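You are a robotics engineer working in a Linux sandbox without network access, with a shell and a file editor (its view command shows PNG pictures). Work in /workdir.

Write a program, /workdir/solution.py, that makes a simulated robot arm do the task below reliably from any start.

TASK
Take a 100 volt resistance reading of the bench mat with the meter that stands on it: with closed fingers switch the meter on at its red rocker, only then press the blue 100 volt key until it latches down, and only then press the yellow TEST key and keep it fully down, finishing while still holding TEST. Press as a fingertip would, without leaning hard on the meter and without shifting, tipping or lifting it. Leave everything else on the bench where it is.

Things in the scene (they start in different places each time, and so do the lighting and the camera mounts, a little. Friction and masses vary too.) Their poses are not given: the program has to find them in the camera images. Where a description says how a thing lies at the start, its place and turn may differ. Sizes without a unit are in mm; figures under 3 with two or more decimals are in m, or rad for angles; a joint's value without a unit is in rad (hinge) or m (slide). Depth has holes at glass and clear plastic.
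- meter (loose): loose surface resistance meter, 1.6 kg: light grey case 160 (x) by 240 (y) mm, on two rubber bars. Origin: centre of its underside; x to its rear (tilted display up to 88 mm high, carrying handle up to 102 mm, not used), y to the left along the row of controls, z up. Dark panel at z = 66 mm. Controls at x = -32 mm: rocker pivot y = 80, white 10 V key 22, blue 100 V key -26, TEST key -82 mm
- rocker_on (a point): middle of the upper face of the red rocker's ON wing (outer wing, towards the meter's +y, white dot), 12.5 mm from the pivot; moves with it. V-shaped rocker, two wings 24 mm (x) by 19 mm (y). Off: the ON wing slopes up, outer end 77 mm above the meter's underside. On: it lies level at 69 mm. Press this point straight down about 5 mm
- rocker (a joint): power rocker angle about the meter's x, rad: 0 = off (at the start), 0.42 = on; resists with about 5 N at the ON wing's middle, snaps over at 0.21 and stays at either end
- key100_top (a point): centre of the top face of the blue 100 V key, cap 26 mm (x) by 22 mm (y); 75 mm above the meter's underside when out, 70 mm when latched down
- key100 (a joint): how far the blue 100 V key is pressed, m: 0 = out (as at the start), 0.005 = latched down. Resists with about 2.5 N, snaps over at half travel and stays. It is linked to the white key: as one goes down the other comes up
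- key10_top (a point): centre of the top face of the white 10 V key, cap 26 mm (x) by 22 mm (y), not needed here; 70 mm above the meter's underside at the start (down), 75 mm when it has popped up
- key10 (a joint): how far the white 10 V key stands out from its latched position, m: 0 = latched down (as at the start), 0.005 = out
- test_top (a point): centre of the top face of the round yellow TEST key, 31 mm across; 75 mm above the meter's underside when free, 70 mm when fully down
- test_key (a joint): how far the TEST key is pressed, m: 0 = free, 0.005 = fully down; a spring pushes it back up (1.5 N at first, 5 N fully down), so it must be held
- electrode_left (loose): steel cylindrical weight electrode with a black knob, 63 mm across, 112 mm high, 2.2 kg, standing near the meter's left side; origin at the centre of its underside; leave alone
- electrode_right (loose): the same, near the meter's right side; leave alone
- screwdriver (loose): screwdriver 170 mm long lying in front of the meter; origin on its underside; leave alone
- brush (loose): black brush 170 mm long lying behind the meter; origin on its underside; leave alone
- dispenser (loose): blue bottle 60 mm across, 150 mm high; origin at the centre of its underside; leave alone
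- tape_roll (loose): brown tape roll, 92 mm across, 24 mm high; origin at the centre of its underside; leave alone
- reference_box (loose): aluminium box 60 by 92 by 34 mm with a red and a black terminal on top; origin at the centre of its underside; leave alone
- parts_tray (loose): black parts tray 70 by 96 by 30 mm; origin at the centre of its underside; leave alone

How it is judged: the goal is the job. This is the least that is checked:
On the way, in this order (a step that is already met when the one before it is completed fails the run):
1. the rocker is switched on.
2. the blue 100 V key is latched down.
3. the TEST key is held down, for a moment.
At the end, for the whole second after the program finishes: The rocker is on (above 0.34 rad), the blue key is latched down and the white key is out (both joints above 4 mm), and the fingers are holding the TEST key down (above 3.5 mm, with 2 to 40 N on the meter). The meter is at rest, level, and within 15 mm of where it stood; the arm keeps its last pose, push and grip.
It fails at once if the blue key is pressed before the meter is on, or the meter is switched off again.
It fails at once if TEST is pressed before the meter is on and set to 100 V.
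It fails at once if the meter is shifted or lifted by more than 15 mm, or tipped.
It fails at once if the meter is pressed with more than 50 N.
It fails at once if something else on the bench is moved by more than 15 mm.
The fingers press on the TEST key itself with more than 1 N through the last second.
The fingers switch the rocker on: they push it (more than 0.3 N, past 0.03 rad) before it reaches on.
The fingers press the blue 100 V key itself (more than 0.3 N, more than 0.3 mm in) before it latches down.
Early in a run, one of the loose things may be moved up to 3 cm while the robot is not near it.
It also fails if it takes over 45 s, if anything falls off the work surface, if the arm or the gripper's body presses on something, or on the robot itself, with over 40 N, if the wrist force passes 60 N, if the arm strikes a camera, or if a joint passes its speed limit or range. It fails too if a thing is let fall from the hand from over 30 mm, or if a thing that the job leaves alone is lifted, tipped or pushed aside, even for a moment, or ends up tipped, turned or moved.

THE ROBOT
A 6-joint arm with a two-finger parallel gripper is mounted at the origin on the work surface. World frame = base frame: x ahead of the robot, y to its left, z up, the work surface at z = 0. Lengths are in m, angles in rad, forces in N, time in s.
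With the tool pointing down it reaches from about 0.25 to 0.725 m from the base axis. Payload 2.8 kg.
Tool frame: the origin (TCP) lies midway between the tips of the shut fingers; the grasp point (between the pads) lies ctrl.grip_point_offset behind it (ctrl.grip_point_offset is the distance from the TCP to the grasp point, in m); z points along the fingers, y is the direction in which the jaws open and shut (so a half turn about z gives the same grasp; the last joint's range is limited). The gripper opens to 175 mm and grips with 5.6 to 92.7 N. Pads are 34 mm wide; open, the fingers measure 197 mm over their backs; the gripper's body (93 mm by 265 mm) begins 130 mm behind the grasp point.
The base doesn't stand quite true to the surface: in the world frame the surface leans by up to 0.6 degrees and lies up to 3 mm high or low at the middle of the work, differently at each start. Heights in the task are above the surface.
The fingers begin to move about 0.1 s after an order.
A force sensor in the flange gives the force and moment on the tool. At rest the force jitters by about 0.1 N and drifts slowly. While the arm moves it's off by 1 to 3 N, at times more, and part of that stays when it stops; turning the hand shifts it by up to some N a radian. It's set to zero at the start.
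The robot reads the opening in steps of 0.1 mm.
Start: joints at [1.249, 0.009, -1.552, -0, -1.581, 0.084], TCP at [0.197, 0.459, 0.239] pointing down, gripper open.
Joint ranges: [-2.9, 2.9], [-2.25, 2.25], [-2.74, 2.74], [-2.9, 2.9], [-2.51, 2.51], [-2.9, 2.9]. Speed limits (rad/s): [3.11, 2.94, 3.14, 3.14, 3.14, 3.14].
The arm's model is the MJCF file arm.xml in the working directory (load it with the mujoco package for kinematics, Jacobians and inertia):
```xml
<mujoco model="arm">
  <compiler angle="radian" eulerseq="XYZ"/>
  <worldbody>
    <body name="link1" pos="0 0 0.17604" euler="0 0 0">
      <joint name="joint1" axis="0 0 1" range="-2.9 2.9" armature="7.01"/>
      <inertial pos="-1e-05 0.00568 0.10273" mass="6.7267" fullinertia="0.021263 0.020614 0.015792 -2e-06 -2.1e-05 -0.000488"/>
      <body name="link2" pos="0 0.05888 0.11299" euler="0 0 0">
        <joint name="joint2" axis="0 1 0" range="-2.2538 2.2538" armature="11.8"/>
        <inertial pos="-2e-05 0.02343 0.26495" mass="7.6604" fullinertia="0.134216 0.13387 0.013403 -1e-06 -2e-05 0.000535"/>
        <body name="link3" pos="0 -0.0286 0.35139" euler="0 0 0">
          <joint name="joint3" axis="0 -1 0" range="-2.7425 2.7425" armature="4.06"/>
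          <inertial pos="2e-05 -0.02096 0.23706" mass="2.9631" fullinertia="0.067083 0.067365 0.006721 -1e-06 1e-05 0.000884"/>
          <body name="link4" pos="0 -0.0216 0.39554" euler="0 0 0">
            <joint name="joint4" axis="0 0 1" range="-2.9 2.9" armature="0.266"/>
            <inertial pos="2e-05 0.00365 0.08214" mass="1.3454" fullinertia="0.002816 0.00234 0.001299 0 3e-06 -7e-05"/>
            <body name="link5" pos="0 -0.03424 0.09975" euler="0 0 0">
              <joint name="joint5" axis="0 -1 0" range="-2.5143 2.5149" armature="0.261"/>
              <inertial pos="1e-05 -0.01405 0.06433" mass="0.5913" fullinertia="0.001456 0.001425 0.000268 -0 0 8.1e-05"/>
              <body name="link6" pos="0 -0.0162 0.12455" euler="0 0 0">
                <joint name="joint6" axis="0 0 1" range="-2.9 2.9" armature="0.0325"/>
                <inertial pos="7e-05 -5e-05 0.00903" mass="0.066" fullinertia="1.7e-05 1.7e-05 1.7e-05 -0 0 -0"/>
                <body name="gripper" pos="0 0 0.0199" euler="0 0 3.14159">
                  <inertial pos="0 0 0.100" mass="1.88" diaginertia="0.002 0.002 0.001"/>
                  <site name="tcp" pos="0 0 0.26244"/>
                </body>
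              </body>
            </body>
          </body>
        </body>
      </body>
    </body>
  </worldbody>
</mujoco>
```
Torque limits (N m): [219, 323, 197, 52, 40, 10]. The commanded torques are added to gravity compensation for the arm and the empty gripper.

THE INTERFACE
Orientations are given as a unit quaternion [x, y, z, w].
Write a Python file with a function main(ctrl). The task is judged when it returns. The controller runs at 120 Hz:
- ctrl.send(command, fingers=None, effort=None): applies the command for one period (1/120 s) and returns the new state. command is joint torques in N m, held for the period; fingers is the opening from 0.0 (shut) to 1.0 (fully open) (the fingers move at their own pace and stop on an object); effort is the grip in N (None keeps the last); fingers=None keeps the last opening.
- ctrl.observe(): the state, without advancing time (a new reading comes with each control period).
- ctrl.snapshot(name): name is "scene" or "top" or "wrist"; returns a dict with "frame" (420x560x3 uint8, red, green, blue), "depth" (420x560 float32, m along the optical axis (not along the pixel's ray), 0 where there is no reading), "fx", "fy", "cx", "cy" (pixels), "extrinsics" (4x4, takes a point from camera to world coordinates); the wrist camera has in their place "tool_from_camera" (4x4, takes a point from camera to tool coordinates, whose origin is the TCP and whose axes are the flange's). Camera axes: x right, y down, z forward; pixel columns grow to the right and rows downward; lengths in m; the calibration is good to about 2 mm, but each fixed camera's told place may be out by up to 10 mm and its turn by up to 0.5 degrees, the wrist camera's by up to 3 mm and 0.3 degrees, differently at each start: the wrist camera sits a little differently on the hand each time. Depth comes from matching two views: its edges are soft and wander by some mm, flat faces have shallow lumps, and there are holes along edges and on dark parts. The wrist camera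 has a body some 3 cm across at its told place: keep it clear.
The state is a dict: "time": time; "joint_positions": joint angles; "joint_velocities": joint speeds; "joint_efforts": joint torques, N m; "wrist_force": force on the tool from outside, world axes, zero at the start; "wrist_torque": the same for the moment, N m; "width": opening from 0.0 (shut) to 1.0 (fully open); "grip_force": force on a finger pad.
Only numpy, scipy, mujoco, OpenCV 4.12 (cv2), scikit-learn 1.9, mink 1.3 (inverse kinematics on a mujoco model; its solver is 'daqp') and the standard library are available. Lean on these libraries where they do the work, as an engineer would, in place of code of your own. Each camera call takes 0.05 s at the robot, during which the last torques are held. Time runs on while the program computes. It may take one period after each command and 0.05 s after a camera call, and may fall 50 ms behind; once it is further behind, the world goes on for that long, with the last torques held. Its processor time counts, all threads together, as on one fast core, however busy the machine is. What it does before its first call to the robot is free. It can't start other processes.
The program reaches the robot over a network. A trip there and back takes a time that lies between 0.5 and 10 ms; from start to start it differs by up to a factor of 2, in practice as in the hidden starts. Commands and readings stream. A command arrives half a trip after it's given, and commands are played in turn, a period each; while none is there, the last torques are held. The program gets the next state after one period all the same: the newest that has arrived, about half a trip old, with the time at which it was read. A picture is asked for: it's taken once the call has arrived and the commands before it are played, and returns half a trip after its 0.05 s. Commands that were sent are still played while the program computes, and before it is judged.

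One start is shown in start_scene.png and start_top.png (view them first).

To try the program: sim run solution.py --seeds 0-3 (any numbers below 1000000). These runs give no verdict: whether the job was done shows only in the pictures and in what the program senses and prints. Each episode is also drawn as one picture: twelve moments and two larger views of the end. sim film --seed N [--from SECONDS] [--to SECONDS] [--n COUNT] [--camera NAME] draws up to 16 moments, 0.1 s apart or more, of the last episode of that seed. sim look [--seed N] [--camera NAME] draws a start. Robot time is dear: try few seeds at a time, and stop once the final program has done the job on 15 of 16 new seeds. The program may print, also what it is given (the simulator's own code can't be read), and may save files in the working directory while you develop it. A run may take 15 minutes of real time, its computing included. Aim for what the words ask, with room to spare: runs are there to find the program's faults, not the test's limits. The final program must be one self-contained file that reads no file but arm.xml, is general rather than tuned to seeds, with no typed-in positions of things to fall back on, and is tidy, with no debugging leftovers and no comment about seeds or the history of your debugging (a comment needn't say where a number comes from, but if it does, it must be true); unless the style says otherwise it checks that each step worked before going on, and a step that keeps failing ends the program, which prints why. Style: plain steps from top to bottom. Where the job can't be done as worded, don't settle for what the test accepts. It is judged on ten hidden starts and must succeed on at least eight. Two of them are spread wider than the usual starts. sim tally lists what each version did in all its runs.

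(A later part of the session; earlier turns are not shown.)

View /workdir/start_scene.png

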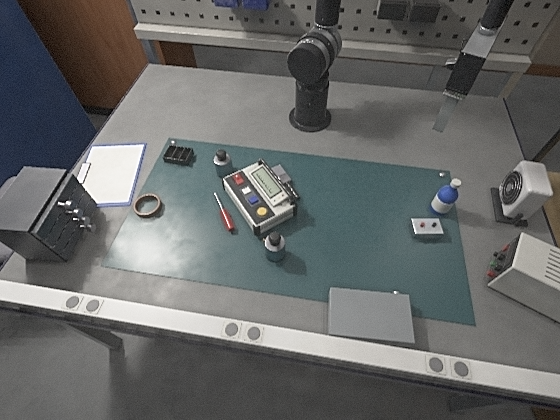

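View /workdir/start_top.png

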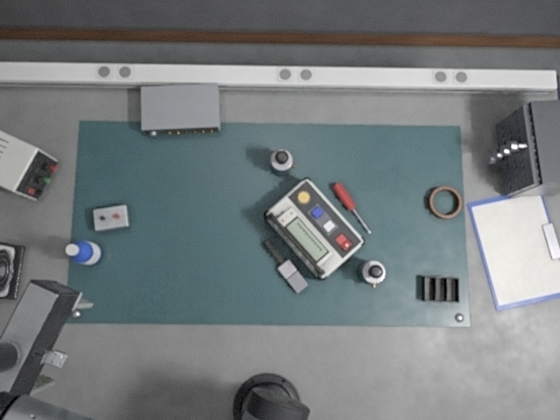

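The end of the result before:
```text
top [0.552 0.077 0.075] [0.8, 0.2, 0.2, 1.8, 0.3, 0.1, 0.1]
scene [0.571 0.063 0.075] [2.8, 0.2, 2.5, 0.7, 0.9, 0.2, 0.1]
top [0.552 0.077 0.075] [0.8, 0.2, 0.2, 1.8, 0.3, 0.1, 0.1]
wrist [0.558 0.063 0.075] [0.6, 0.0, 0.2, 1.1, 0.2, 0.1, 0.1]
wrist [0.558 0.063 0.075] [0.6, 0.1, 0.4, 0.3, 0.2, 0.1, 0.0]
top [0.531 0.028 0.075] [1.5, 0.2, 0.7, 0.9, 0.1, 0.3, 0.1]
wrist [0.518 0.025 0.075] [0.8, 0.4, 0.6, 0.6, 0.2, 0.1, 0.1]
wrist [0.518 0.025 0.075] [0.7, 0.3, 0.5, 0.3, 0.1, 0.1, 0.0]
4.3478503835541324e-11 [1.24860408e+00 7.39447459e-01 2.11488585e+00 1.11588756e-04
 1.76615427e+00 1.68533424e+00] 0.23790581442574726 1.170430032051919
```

```bash
cd /workdir; sim run solution.py --seeds 200-207
```

```text
seed 200: ran (25.29 s)
  peaks (forces smoothed over 0.04 s; joint_speed as a share of its limit): {'wrist_N': 11.51, 'joint_speed': 0.27}
  printed:
    the rocker's ON wing is down, 5.7 mm below its partner
    the 100 V key is down, 5.1 mm below its partner
    TEST is held fully down with 10.6 N
seed 201: ran (24.99 s)
  peaks (forces smoothed over 0.04 s; joint_speed as a share of its limit): {'wrist_N': 12.98, 'joint_speed': 0.34}
  printed:
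    the rocker's ON wing is down, 5.5 mm below its partner
    the 100 V key is down, 5.5 mm below its partner
    TEST is held fully down with 13.2 N
seed 202: ran (25.48 s)
  peaks (forces smoothed over 0.04 s; joint_speed as a share of its limit): {'wrist_N': 12.93, 'joint_speed': 0.34}
  printed:
    the rocker's ON wing is down, 5.7 mm below its partner
    the 100 V key is down, 5.0 mm below its partner
    TEST is held fully down with 12.3 N
seed 203: ran (25.17 s)
  peaks (forces smoothed over 0.04 s; joint_speed as a share of its limit): {'wrist_N': 11.42, 'joint_speed': 0.29}
  printed:
    the rocker's ON wing is down, 5.5 mm below its partner
    the 100 V key is down, 4.9 mm below its partner
    TEST is held fully down with 10.9 N
seed 204: ran (24.69 s)
  peaks (forces smoothed over 0.04 s; joint_speed as a share of its limit): {'wrist_N': 11.57, 'joint_speed': 0.28}
  printed:
    the rocker's ON wing is down, 5.3 mm below its partner
    the 100 V key is down, 5.0 mm below its partner
    TEST is held fully down with 12.0 N
seed 205: ran (25.99 s)
  peaks (forces smoothed over 0.04 s; joint_speed as a share of its limit): {'wrist_N': 12.11, 'joint_speed': 0.3}
  printed:
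    the rocker's ON wing is down, 5.4 mm below its partner
    the 100 V key is down, 4.9 mm below its partner
    TEST is held fully down with 12.5 N
seed 206: ran (25.12 s)
  peaks (forces smoothed over 0.04 s; joint_speed as a share of its limit): {'wrist_N': 11.91, 'joint_speed': 0.31}
  printed:
    the rocker's ON wing is down, 6.0 mm below its partner
    the 100 V key is down, 4.8 mm below its partner
    TEST is held fully down with 11.4 N
seed 207: ran (25.88 s)
  peaks (forces smoothed over 0.04 s; joint_speed as a share of its limit): {'wrist_N': 11.8, 'joint_speed': 0.32}
  printed:
    the rocker's ON wing is down, 5.7 mm below its partner
    the 100 V key is down, 4.6 mm below its partner
    TEST is held fully down with 11.7 N
seed 200 drawn, picture: /workdir/pics/film_17_200.png
seed 201 drawn, picture: /workdir/pics/film_17_201.png
seed 202 drawn, picture: /workdir/pics/film_17_202.png
seed 203 drawn, picture: /workdir/pics/film_17_203.png
seed 204 drawn, picture: /workdir/pics/film_17_204.png
seed 205 drawn, picture: /workdir/pics/film_17_205.png
seed 206 drawn, picture: /workdir/pics/film_17_206.png
seed 207 drawn, picture: /workdir/pics/film_17_207.png
8 run
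```

```bash
cd /workdir; sim run solution.py --seeds 208-215; python3 -c "
import cv2,glob,numpy as np
for k,r in enumerate((range(200,208),range(208,216))):
    T=[]
    for s in r:
        im=cv2.imread(glob.glob(f'pics/film_*_{s}.png')[0])
        a,b=im[:225,:300],im[450:675,900:]
        T.append(np.hstack([a,cv2.absdiff(a,b)*1,cv2.resize(im[675:,:600],(300,225),interpolation=cv2.INTER_AREA)]))
    cv2.imwrite(f'e{k}.png',np.vstack([np.hstack(T[i:i+2]) for i in range(0,8,2)]))"
```

View /workdir/e0.png

View /workdir/e1.png

```text
seed 208: ran (27.51 s)
  peaks (forces smoothed over 0.04 s; joint_speed as a share of its limit): {'wrist_N': 12.02, 'joint_speed': 0.32}
  printed:
    the rocker's ON wing is down, 5.7 mm below its partner
    the 100 V key is down, 4.7 mm below its partner
    TEST is held fully down with 11.4 N
seed 209: ran (26.2 s)
  peaks (forces smoothed over 0.04 s; joint_speed as a share of its limit): {'wrist_N': 11.55, 'joint_speed': 0.29}
  printed:
    the rocker's ON wing is down, 5.5 mm below its partner
    the 100 V key is down, 5.3 mm below its partner
    TEST is held fully down with 11.2 N
seed 210: ran (25.52 s)
  peaks (forces smoothed over 0.04 s; joint_speed as a share of its limit): {'wrist_N': 12.81, 'joint_speed': 0.31}
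  printed:
    the rocker's ON wing is down, 5.4 mm below its partner
    the 100 V key is down, 5.2 mm below its partner
    TEST is held fully down with 12.6 N
seed 211: ran (26.12 s)
  peaks (forces smoothed over 0.04 s; joint_speed as a share of its limit): {'wrist_N': 12.32, 'joint_speed': 0.32}
  printed:
    the rocker's ON wing is down, 5.7 mm below its partner
    the 100 V key is down, 4.8 mm below its partner
    TEST is held fully down with 11.8 N
seed 212: ran (25.52 s)
  peaks (forces smoothed over 0.04 s; joint_speed as a share of its limit): {'wrist_N': 12.14, 'joint_speed': 0.32}
  printed:
    the rocker's ON wing is down, 5.3 mm below its partner
    the 100 V key is down, 5.4 mm below its partner
    TEST is held fully down with 12.2 N
seed 213: ran (26.13 s)
  peaks (forces smoothed over 0.04 s; joint_speed as a share of its limit): {'wrist_N': 12.56, 'joint_speed': 0.27}
  printed:
    the rocker's ON wing is down, 5.5 mm below its partner
    the 100 V key is down, 5.0 mm below its partner
    TEST is held fully down with 12.5 N
seed 214: ran (25.47 s)
  peaks (forces smoothed over 0.04 s; joint_speed as a share of its limit): {'wrist_N': 12.07, 'joint_speed': 0.3}
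  printed:
    the rocker's ON wing is down, 5.7 mm below its partner
    the 100 V key is down, 5.1 mm below its partner
    TEST is held fully down with 11.7 N
seed 215: ran (25.93 s)
  peaks (forces smoothed over 0.04 s; joint_speed as a share of its limit): {'wrist_N': 12.15, 'joint_speed': 0.33}
  printed:
    the rocker's ON wing is down, 6.0 mm below its partner
    the 100 V key is down, 4.6 mm below its partner
    TEST is held fully down with 11.4 N
seed 208 drawn, picture: /workdir/pics/film_25_208.png
seed 209 drawn, picture: /workdir/pics/film_25_209.png
seed 210 drawn, picture: /workdir/pics/film_25_210.png
seed 211 drawn, picture: /workdir/pics/film_25_211.png
seed 212 drawn, picture: /workdir/pics/film_25_212.png
seed 213 drawn, picture: /workdir/pics/film_25_213.png
seed 214 drawn, picture: /workdir/pics/film_25_214.png
seed 215 drawn, picture: /workdir/pics/film_25_215.png
8 run
```

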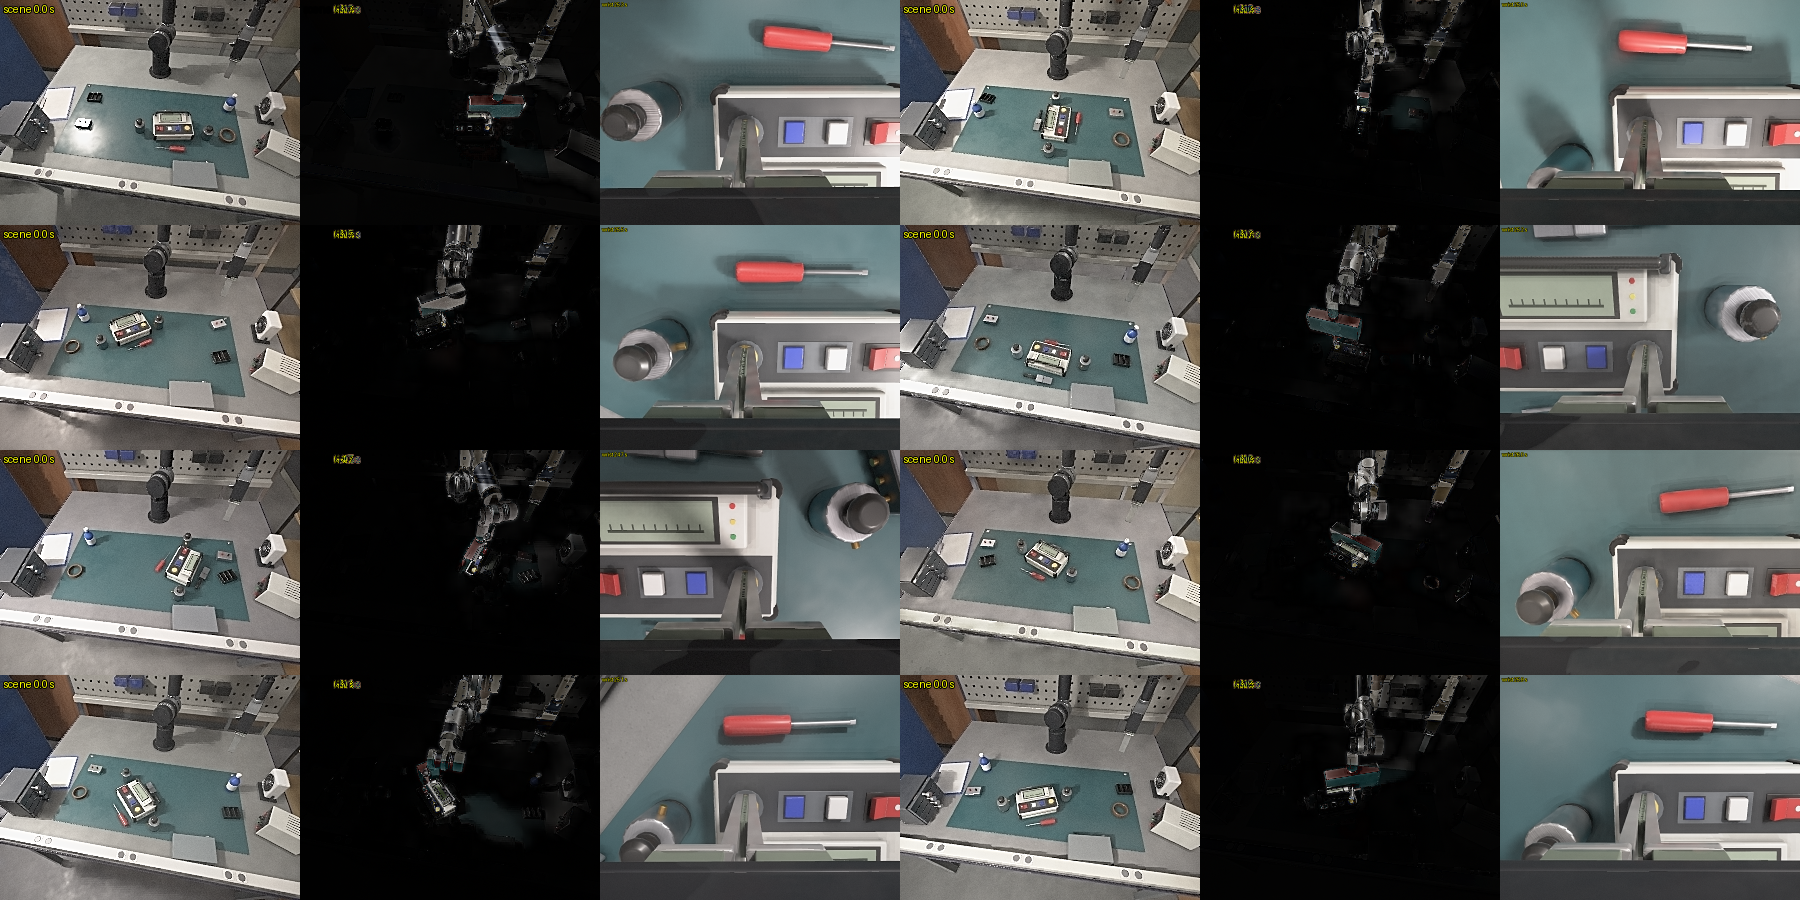

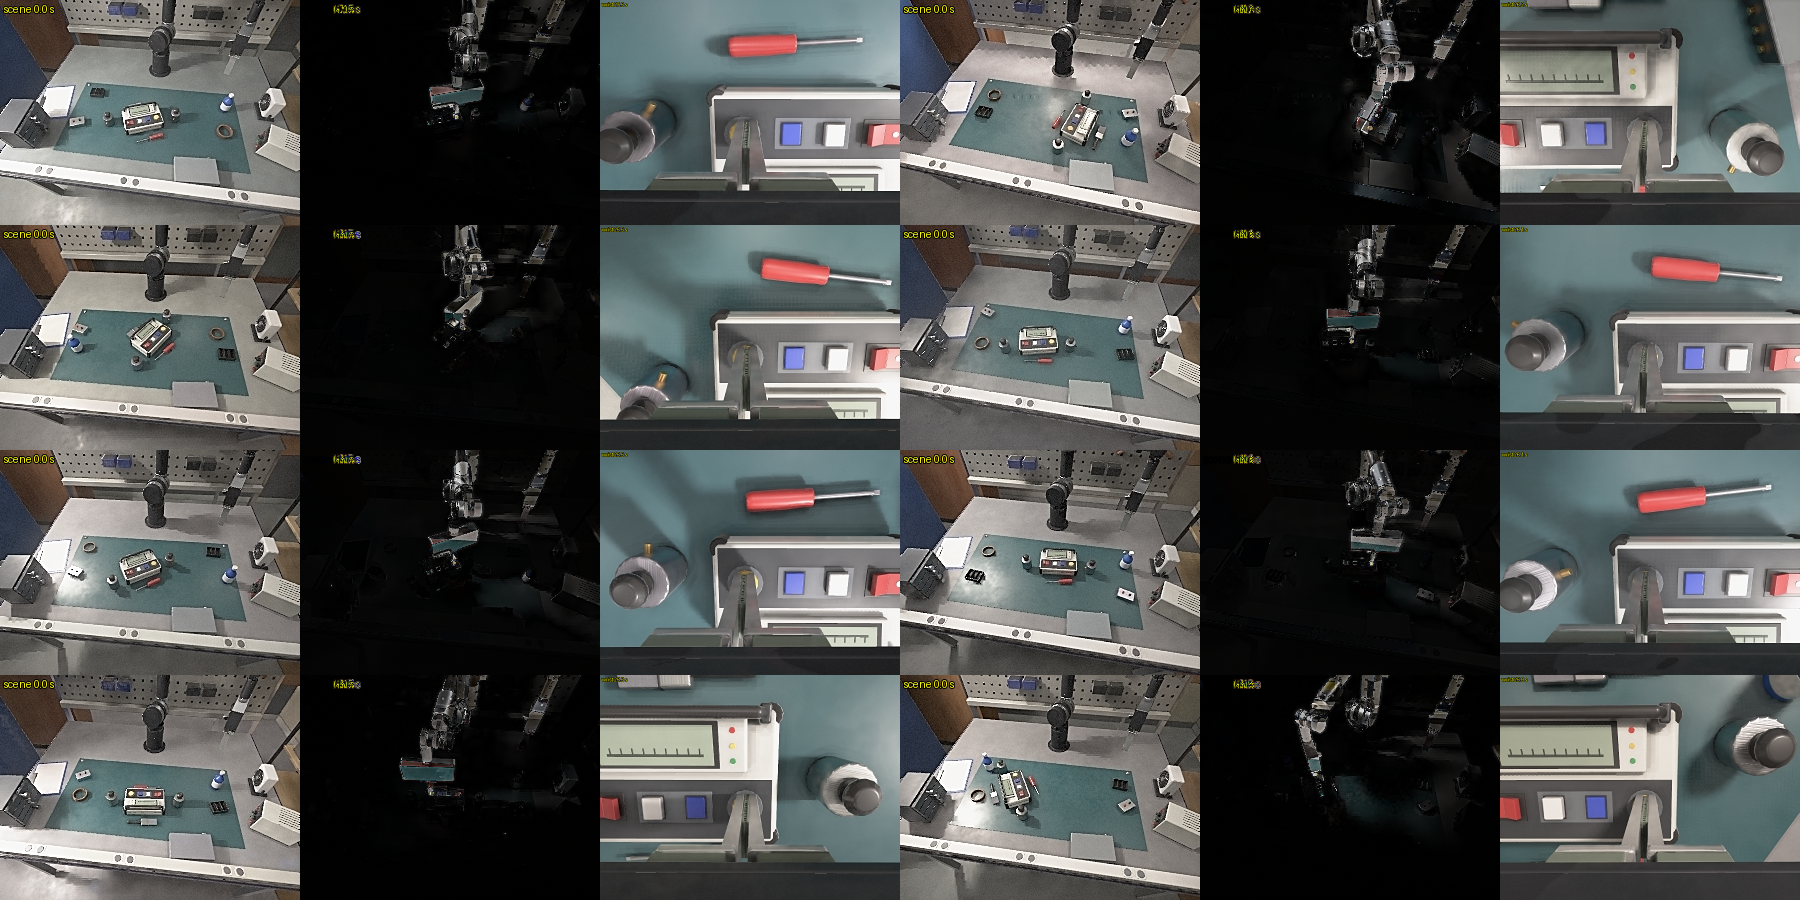

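```bash
cd /workdir; python3 -c "
import cv2,glob,numpy as np
R=[]
for s in (205,206,200,208):
    im=cv2.imread(glob.glob(f'pics/film_*_{s}.png')[0])
    F=[im[225*(i//4):225*(i//4+1),300*(i%4):300*(i%4+1)] for i in range(12)]
    R.append(np.hstack([F[0],F[1],F[2],F[11],cv2.absdiff(F[0],F[1]),cv2.absdiff(F[1],F[11])]))
cv2.imwrite('m.png',np.vstack(R))"; sim film --seed 206 --from 0 --to 3 --n 12 --camera top; sim tally
```

View /workdir/m.png

```text
picture: /workdir/pics/part_0_206.png
version 1, probe0.py: 1 runs, on seeds 1; peak wrist force 0 N, highest fall 0 mm, largest shift of a thing to be left alone 0 mm
version 2, probe1.py: 2 runs, on seeds 1-2; peak wrist force 1 N, highest fall 0 mm, largest shift of a thing to be left alone 0 mm
version 3, dev.py: 2 runs, on seeds 1-2; peak wrist force 16 N, highest fall 0 mm, largest shift of a thing to be left alone 0 mm
version 4, solution.py: 4 runs, on seeds 100-103; peak wrist force 13 N, highest fall 0 mm, largest shift of a thing to be left alone 0 mm
version 5, solution.py as it stands: 16 runs, on seeds 200-215; peak wrist force 13 N, highest fall 0 mm, largest shift of a thing to be left alone 0 mm
```

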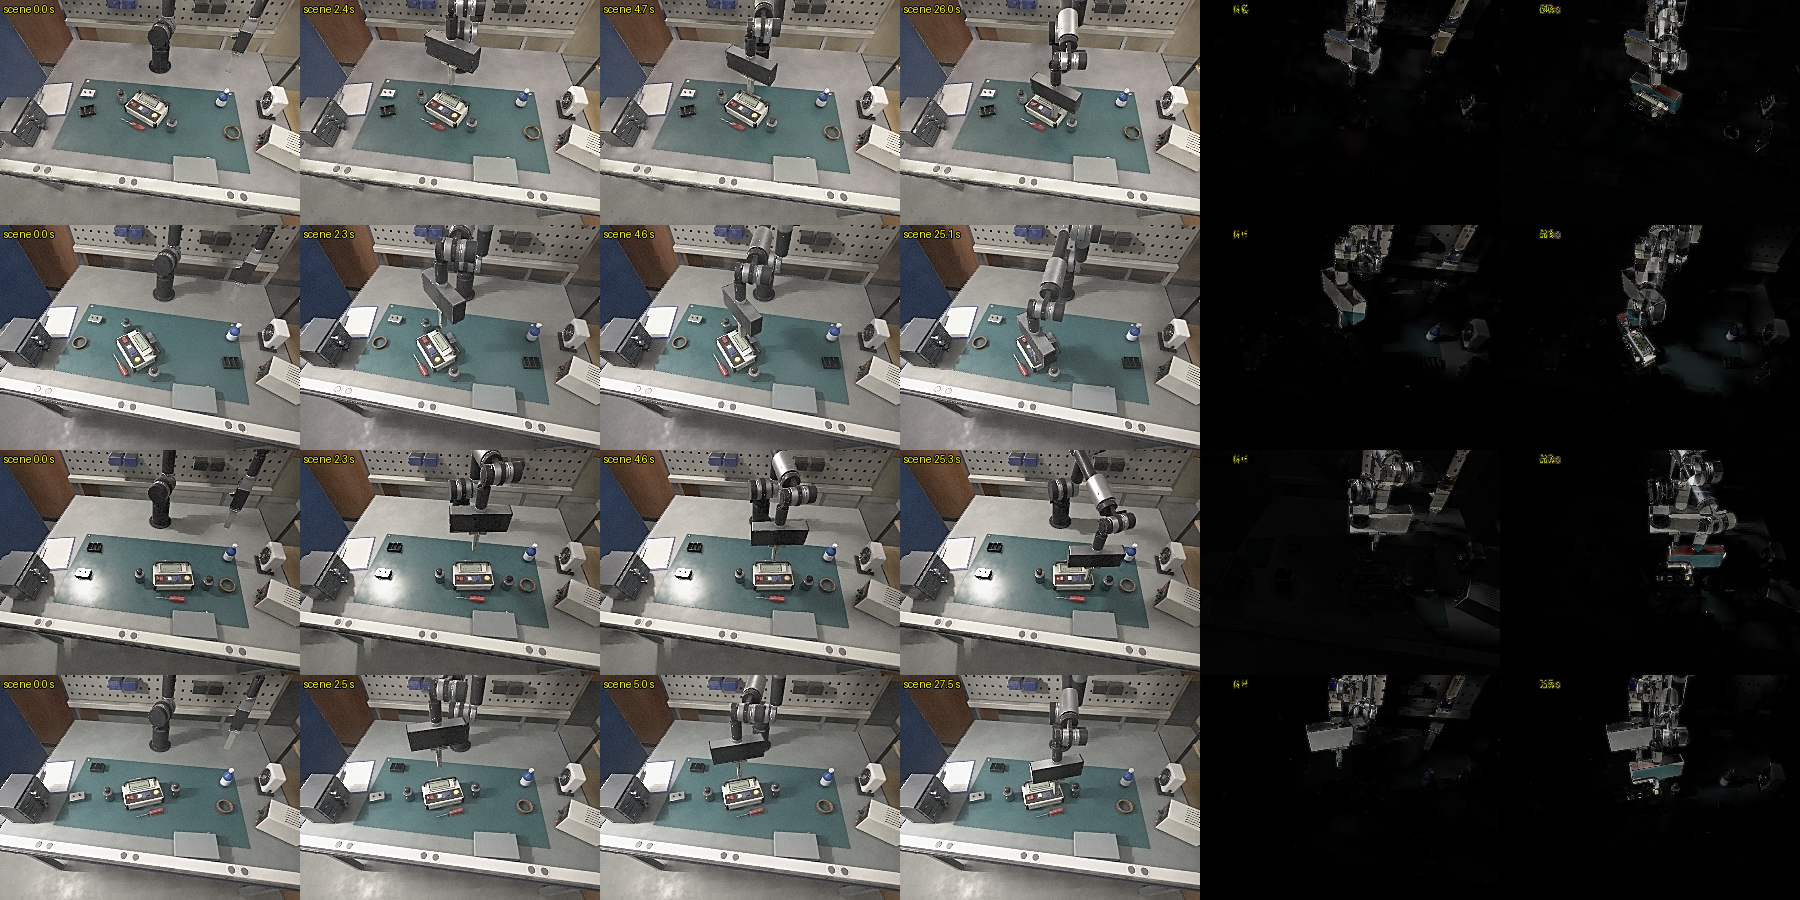

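```bash
cd /workdir; A=$(sim film --seed 205 --n 2 --camera top | awk '{print $2}'); B=$(sim film --seed 206 --n 2 --camera top| awk '{print $2}'); python3 -c "
import cv2,numpy as np
R=[cv2.imread(f) for f in ('$A','$B')];print(R[0].shape)
R=[np.hstack([r,cv2.absdiff(r[:,:r.shape[1]//2],r[:,r.shape[1]//2:])]) for r in R]
cv2.imwrite('m.png',np.vstack(R))"; cat solution.py
```

View /workdir/m.png

```text
(450, 1200, 3)
"""Take a 100 V reading: switch the meter on, latch its 100 V key, hold TEST down."""
import itertools
from collections import deque

import cv2
import mink
import mujoco
import numpy as np

# The meter's row of controls: places along the row (the meter's y) and heights, in m.
ROCKER_Y, WHITE_Y, BLUE_Y, TEST_Y = 0.080, 0.022, -0.026, -0.082
WING_OFFSET = 0.015  # just outside a wing's middle, so the fingers clear the other wing
KEY_TOP = 0.075
KEY_TRAVEL = 0.005

# Vision. Each landmark is (place along the row, OpenCV hue).
LANDMARKS = ((ROCKER_Y, 0), (BLUE_Y, 116), (TEST_Y, 24))
HUE_TOLERANCE = 11
MIN_SATURATIONS = (65, 40, 95)  # tried in turn
BLOB_AREA = (2e-4, 20e-4)  # m^2
ROW_TOLERANCE = 0.008
VIEW_HEIGHT = 0.075  # fingertips above the keys while looking
VIEW_SETBACK = 0.08  # puts the camera over the row and the fingers beside it

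# Pressing.
HOVER = 0.012
OVERTRAVEL = 0.008  # how far past its expected end stop a control is followed
PRESS_SPEED = 0.008
PRESS_FORCE = 10.0  # twice what the stiffest control resists with
HOLD_FORCE_RANGE = (7.0, 20.0)
STOP_TOLERANCE = 0.001
TRIES = 3

# Joint control. The gains are per unit inertia; the friction is in N m.
DT = 1 / 120
KP, KD, KI = 350.0, 30.0, 1200.0
JOINT_FRICTION = np.array([6.5, 9.5, 5.5, 1.2, 1.35, 0.28])
GRIP_FORCE = 30.0


class StepFailed(Exception):
    """A step of the job could not be done."""


def pointing_down(yaw):
    """Rotation of the tool pointing straight down with its x axis at the given heading."""
    c, s = np.cos(yaw), np.sin(yaw)
    return np.array([[c, s, 0.0], [s, -c, 0.0], [0.0, 0.0, -1.0]])


def heading(vector):
    return np.arctan2(vector[1], vector[0])


def smooth_steps(duration):
    """Minimum-jerk progress from 0 to 1, one value for each control period."""
    t = np.linspace(0, 1, round(duration / DT) + 1)[1:]
    return t**3 * (10 - 15 * t + 6 * t**2)


class Arm:
    """Torque control of the arm with the fingers shut and pointing down."""

    def __init__(self, ctrl):
        self.ctrl = ctrl
        self.model = mujoco.MjModel.from_xml_path("arm.xml")
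        self.model.opt.gravity[:] = 0  # the robot compensates gravity itself
        self.data = mujoco.MjData(self.model)
        self.measured = mink.Configuration(self.model)
        self.planned = mink.Configuration(self.model)
        self.task = mink.FrameTask("tcp", "site", position_cost=1.0, orientation_cost=0.5)
        self.limits = [mink.ConfigurationLimit(self.model)]
        self.state = ctrl.observe()
        self.stay()

    def stay(self):
        """Make the present pose the goal, with no push."""
        pose = self.pose()
        self.goal, self.yaw = pose[:3, 3], heading(pose[:3, 0])
        self.joints = np.array(self.state["joint_positions"])
        self.planned.update(self.joints)
        self.speeds = np.zeros(6)
        self.integral = np.zeros(6)
        self.push_torques = np.zeros(6)

    def pose(self):
        """Measured tool pose, 4x4."""
        self.measured.update(self.state["joint_positions"])
        return self.measured.get_transform_frame_to_world("tcp", "site").as_matrix()

    def aim(self, position, yaw):
        """Make a nearby tool pose the goal and return its joint angles."""
        self.goal, self.yaw = position, yaw
        rotation = mink.SO3.from_matrix(pointing_down(yaw))
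        self.task.set_target(mink.SE3.from_rotation_and_translation(rotation, position))
        step = mink.solve_ik(self.planned, [self.task], DT, "daqp", damping=1e-6, limits=self.limits)
        self.planned.integrate_inplace(step, DT)
        return self.planned.q

    def track(self, joints):
        """Follow a joint trajectory to its next point, for one period."""
        speeds = (joints - self.joints) / DT
        error = self.joints - self.state["joint_positions"]
        speed_error = self.speeds - self.state["joint_velocities"]
        self.integral += error * DT
        self.data.qpos[:] = self.state["joint_positions"]
        self.data.qvel[:] = speeds
        self.data.qacc[:] = (speeds - self.speeds) / DT + KP * error + KD * speed_error + KI * self.integral
        mujoco.mj_inverse(self.model, self.data)
        torques = self.data.qfrc_inverse + JOINT_FRICTION * np.tanh(speeds / 0.003) + self.push_torques
        self.joints, self.speeds = joints, speeds
        self.state = self.ctrl.send(torques, fingers=0.0, effort=GRIP_FORCE)

    def wait(self, duration):
        """Stand still; return the mean upward force on the tool."""
        forces = []
        for _ in range(round(duration / DT)):
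            self.track(self.joints)
            forces.append(self.state["wrist_force"][2])
        return np.mean(forces)

    def swing(self, position, yaw):
        """Make a long move, in joint space."""
        first = self.joints
        for waypoint in np.linspace([*self.goal, self.yaw], [*position, yaw], 15):
            self.aim(waypoint[:3], waypoint[3])
        for _ in range(3):
            last = self.aim(position, yaw)
        for s in smooth_steps(1.2 + abs(last - first).max()):
            self.track(first + s * (last - first))

    def move(self, position, yaw=None):
        """Move the fingertips in a straight line."""
        start, start_yaw = self.goal, self.yaw
        turn = 0.0 if yaw is None else yaw - start_yaw
        for s in smooth_steps(0.5 + 5 * np.linalg.norm(position - start) + abs(turn)):
            self.track(self.aim(start + s * (position - start), start_yaw + s * turn))

    def press(self, floor, force_zero):
        """Creep down to a firm stop; return False if there is none above the floor height."""
        forces = deque([0.0] * 5, maxlen=5)
        speed = 0.0
        while np.mean(forces) < PRESS_FORCE:
            if self.goal[2] < floor:
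                return False
            speed = min(speed + PRESS_SPEED / 12, PRESS_SPEED)
            self.track(self.aim(self.goal - [0, 0, speed * DT], self.yaw))
            forces.append(self.state["wrist_force"][2] - force_zero)
        return True

    def push(self, force):
        """Stay in the present pose and bear down with a steady force."""
        self.stay()
        rotation = self.pose()[:3, :3]
        jacobian = rotation @ self.measured.get_frame_jacobian("tcp", "site")[:3]
        self.push_torques = jacobian.T @ [0.0, 0.0, -force]


class Row:
    """The row of controls in the world: its point at the meter's y = 0, at key-top height."""

    def __init__(self, origin, along):
        self.origin, self.along = origin, along

    def point(self, y, above=0.0):
        return self.origin + y * self.along + [0.0, 0.0, above]


def pixel_rays(shot, camera, u, v):
    """World directions through pixels, scaled to unit depth."""
    rays = np.stack([(u - shot["cx"]) / shot["fx"], (v - shot["cy"]) / shot["fy"], np.ones_like(u)], -1)
    return rays @ camera[:3, :3].T


def key_sized_blobs(shot, camera, mask):
    """Centres of the mask's key-sized blobs, projected onto the plane of the key tops."""
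    _, _, stats, centres = cv2.connectedComponentsWithStats(mask.astype(np.uint8))
    rays = pixel_rays(shot, camera, *centres[1:].T)
    depths = (KEY_TOP - camera[2, 3]) / rays[:, 2]
    areas = stats[1:, cv2.CC_STAT_AREA] * depths**2 / (shot["fx"] * shot["fy"])
    keep = (depths > 0) & (areas > BLOB_AREA[0]) & (areas < BLOB_AREA[1])
    return (camera[:3, 3] + depths[:, None] * rays)[keep]


def white_balanced(frame):
    """Remove the light's colour cast, taking the palest tenth of the picture to be neutral."""
    pixels = frame[::4, ::4].reshape(-1, 3)
    paleness = pixels.min(axis=1)
    white = pixels[paleness >= np.percentile(paleness, 90)].mean(axis=0)
    return cv2.transform(frame, np.diag(white.mean() / white))


def find_row(shot, camera):
    """Find a red, a blue and a yellow blob spaced like the controls; return a Row or None."""
    frame = cv2.GaussianBlur(white_balanced(shot["frame"]), (3, 3), 0)
    hue, saturation, value = cv2.split(cv2.cvtColor(frame, cv2.COLOR_RGB2HSV).astype(np.int16))
    masks = [(abs((hue - h + 90) % 180 - 90) <= HUE_TOLERANCE) & (value > 60) for _, h in LANDMARKS]
    ys = np.array([y for y, _ in LANDMARKS])
    for least in MIN_SATURATIONS:
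        blobs = [key_sized_blobs(shot, camera, mask & (saturation > least)) for mask in masks]
        best, best_miss = None, ROW_TOLERANCE
        for points in map(np.array, itertools.product(*blobs)):
            along = (ys - ys.mean()) @ points
            along /= np.linalg.norm(along)
            origin = points.mean(axis=0) - ys.mean() * along
            miss = np.linalg.norm(origin + np.outer(ys, along) - points, axis=1).max()
            if miss < best_miss:
                best, best_miss = Row(origin, along), miss
        if best is not None:
            return best
    return None


def point_cloud(shot, camera):
    v, u = np.nonzero(shot["depth"])
    return camera[:3, 3] + shot["depth"][v, u, None] * pixel_rays(shot, camera, u, v)


def height_at(cloud, row, y):
    """Measured height of the surface at a place along the row."""
    centre = row.point(y)
    near = (abs(cloud[:, 0] - centre[0]) < 0.005) & (abs(cloud[:, 1] - centre[1]) < 0.005)
    return np.median(cloud[near, 2]) if near.any() else np.nan


def view_pose(row, near_yaw):
    """Tool position and yaw for looking at the row, with the jaws lined up with it."""
    yaw = near_yaw + (heading(row.along) - near_yaw) % np.pi - np.pi / 2
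    return row.point(0.0, VIEW_HEIGHT) - VIEW_SETBACK * pointing_down(yaw)[:, 0], yaw


def go_to_meter(ctrl, arm):
    """Find the meter with a fixed camera and bring the shut fingers above it."""
    for name in ("top", "scene") * TRIES:
        shot = ctrl.snapshot(name)
        row = find_row(shot, shot["extrinsics"])
        if row is not None:
            break
        arm.wait(0.2)
    else:
        raise StepFailed("the fixed cameras do not show the meter's controls")
    # Of the two yaws that line the jaws up with the row, take the one nearer joint 6's middle.
    middle = arm.yaw + arm.joints[5] + heading(row.origin) - heading(arm.goal)
    position, yaw = view_pose(row, middle)
    arm.swing(np.array([*position[:2], arm.goal[2]]), yaw)
    arm.move(position)
    if arm.state["width"] > 0.02:
        raise StepFailed("the fingers did not shut")
    return row


def look(ctrl, arm, row):
    """View the controls from close by until they are where expected; return the row and a cloud."""
    rise = 0.0
    for _ in range(2 * TRIES):
        position, yaw = view_pose(row, arm.yaw)
        arm.move(position + [0.0, 0.0, rise], yaw)
        arm.wait(0.25)
        shot = ctrl.snapshot("wrist")
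        camera = arm.pose() @ shot["tool_from_camera"]
        seen = find_row(shot, camera)
        if seen is None:
            rise += 0.025  # widen the view
            continue
        cloud = point_cloud(shot, camera)
        seen.origin[2] = height_at(cloud, seen, TEST_Y)
        if not abs(seen.origin[2] - KEY_TOP) < 0.02:
            continue
        if all(np.linalg.norm(seen.point(y) - row.point(y)) < 0.003 for y in (ROCKER_Y, TEST_Y)):
            return seen, cloud
        row = seen
    raise StepFailed("the wrist camera gives no steady view of the meter's controls")


def press_control(arm, row, y):
    """Press a control straight down; return whether it bottomed out, and the unloaded force."""
    arm.move(row.point(y, VIEW_HEIGHT))
    arm.move(row.point(y, HOVER))
    arm.wait(0.2)
    force_zero = arm.wait(0.2)
    if np.linalg.norm(arm.pose()[:3, 3] - arm.goal) > 0.003:
        raise StepFailed("the fingers did not arrive above the control")
    return arm.press(row.origin[2] - KEY_TRAVEL - OVERTRAVEL, force_zero), force_zero


def latch(ctrl, arm, row, name, y, partner_y):
    """Press a latching control until it is seen to stay lower than the partner that it lifts.

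    Returns the row as last seen and the height of the fingertips at the end stop.
    """
    for _ in range(TRIES):
        bottomed, _ = press_control(arm, row, y)
        stop_height = arm.pose()[2, 3]
        arm.move(row.point(y, VIEW_HEIGHT))
        row, cloud = look(ctrl, arm, row)
        step = height_at(cloud, row, partner_y) - height_at(cloud, row, y)
        if bottomed and step > KEY_TRAVEL / 2:
            print(f"{name} is down, {step * 1000:.1f} mm below its partner")
            return row, stop_height
    raise StepFailed(f"{name} did not stay down")


def hold_test(arm, row, stop_height):
    """Press TEST down to the keys' end stop height and stay on it."""
    for _ in range(TRIES):
        bottomed, force_zero = press_control(arm, row, TEST_Y)
        if bottomed:
            arm.push(PRESS_FORCE)
            arm.wait(1.0)
            force = arm.wait(0.3) - force_zero
            fully_down = arm.pose()[2, 3] < stop_height + STOP_TOLERANCE
            if fully_down and HOLD_FORCE_RANGE[0] < force < HOLD_FORCE_RANGE[1]:
                print(f"TEST is held fully down with {force:.1f} N")
                return
            arm.stay()
        arm.move(row.point(TEST_Y, HOVER))
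    raise StepFailed("the TEST key could not be held fully down")


def main(ctrl):
    arm = Arm(ctrl)
    try:
        row = go_to_meter(ctrl, arm)
        row, _ = look(ctrl, arm, row)
        row, _ = latch(ctrl, arm, row, "the rocker's ON wing", ROCKER_Y + WING_OFFSET, ROCKER_Y - WING_OFFSET)
        row, stop_height = latch(ctrl, arm, row, "the 100 V key", BLUE_Y, WHITE_Y)
        hold_test(arm, row, stop_height)
    except StepFailed as failure:
        arm.wait(0.2)
        print(f"Stopped: {failure}")
```

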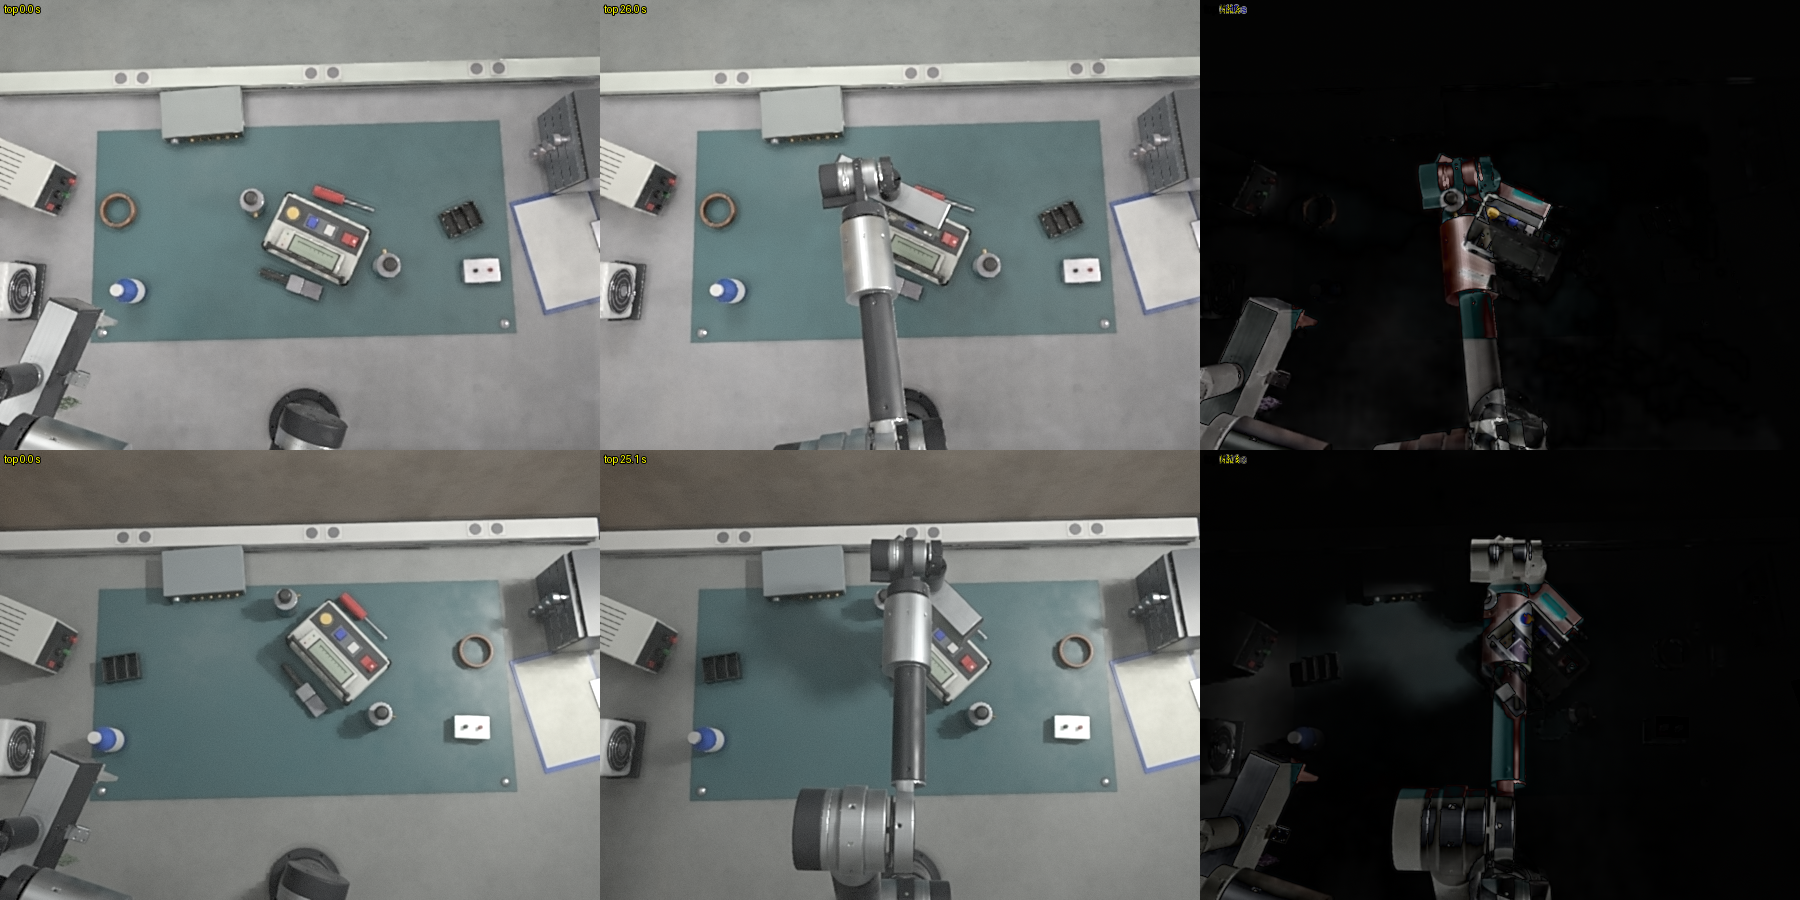

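```bash
cd /workdir; rm -rf d __pycache__ an0.py an1.py an2.py core.py probe0.py probe1.py dev.py off.py wrap.txt m.png e0.png e1.png; ls; sim tally | tail -1
```

```text
arm.xml
pics
solution.py
start_scene.png
start_top.png
version 5, solution.py as it stands: 16 runs, on seeds 200-215; peak wrist force 13 N, highest fall 0 mm, largest shift of a thing to be left alone 0 mm
```

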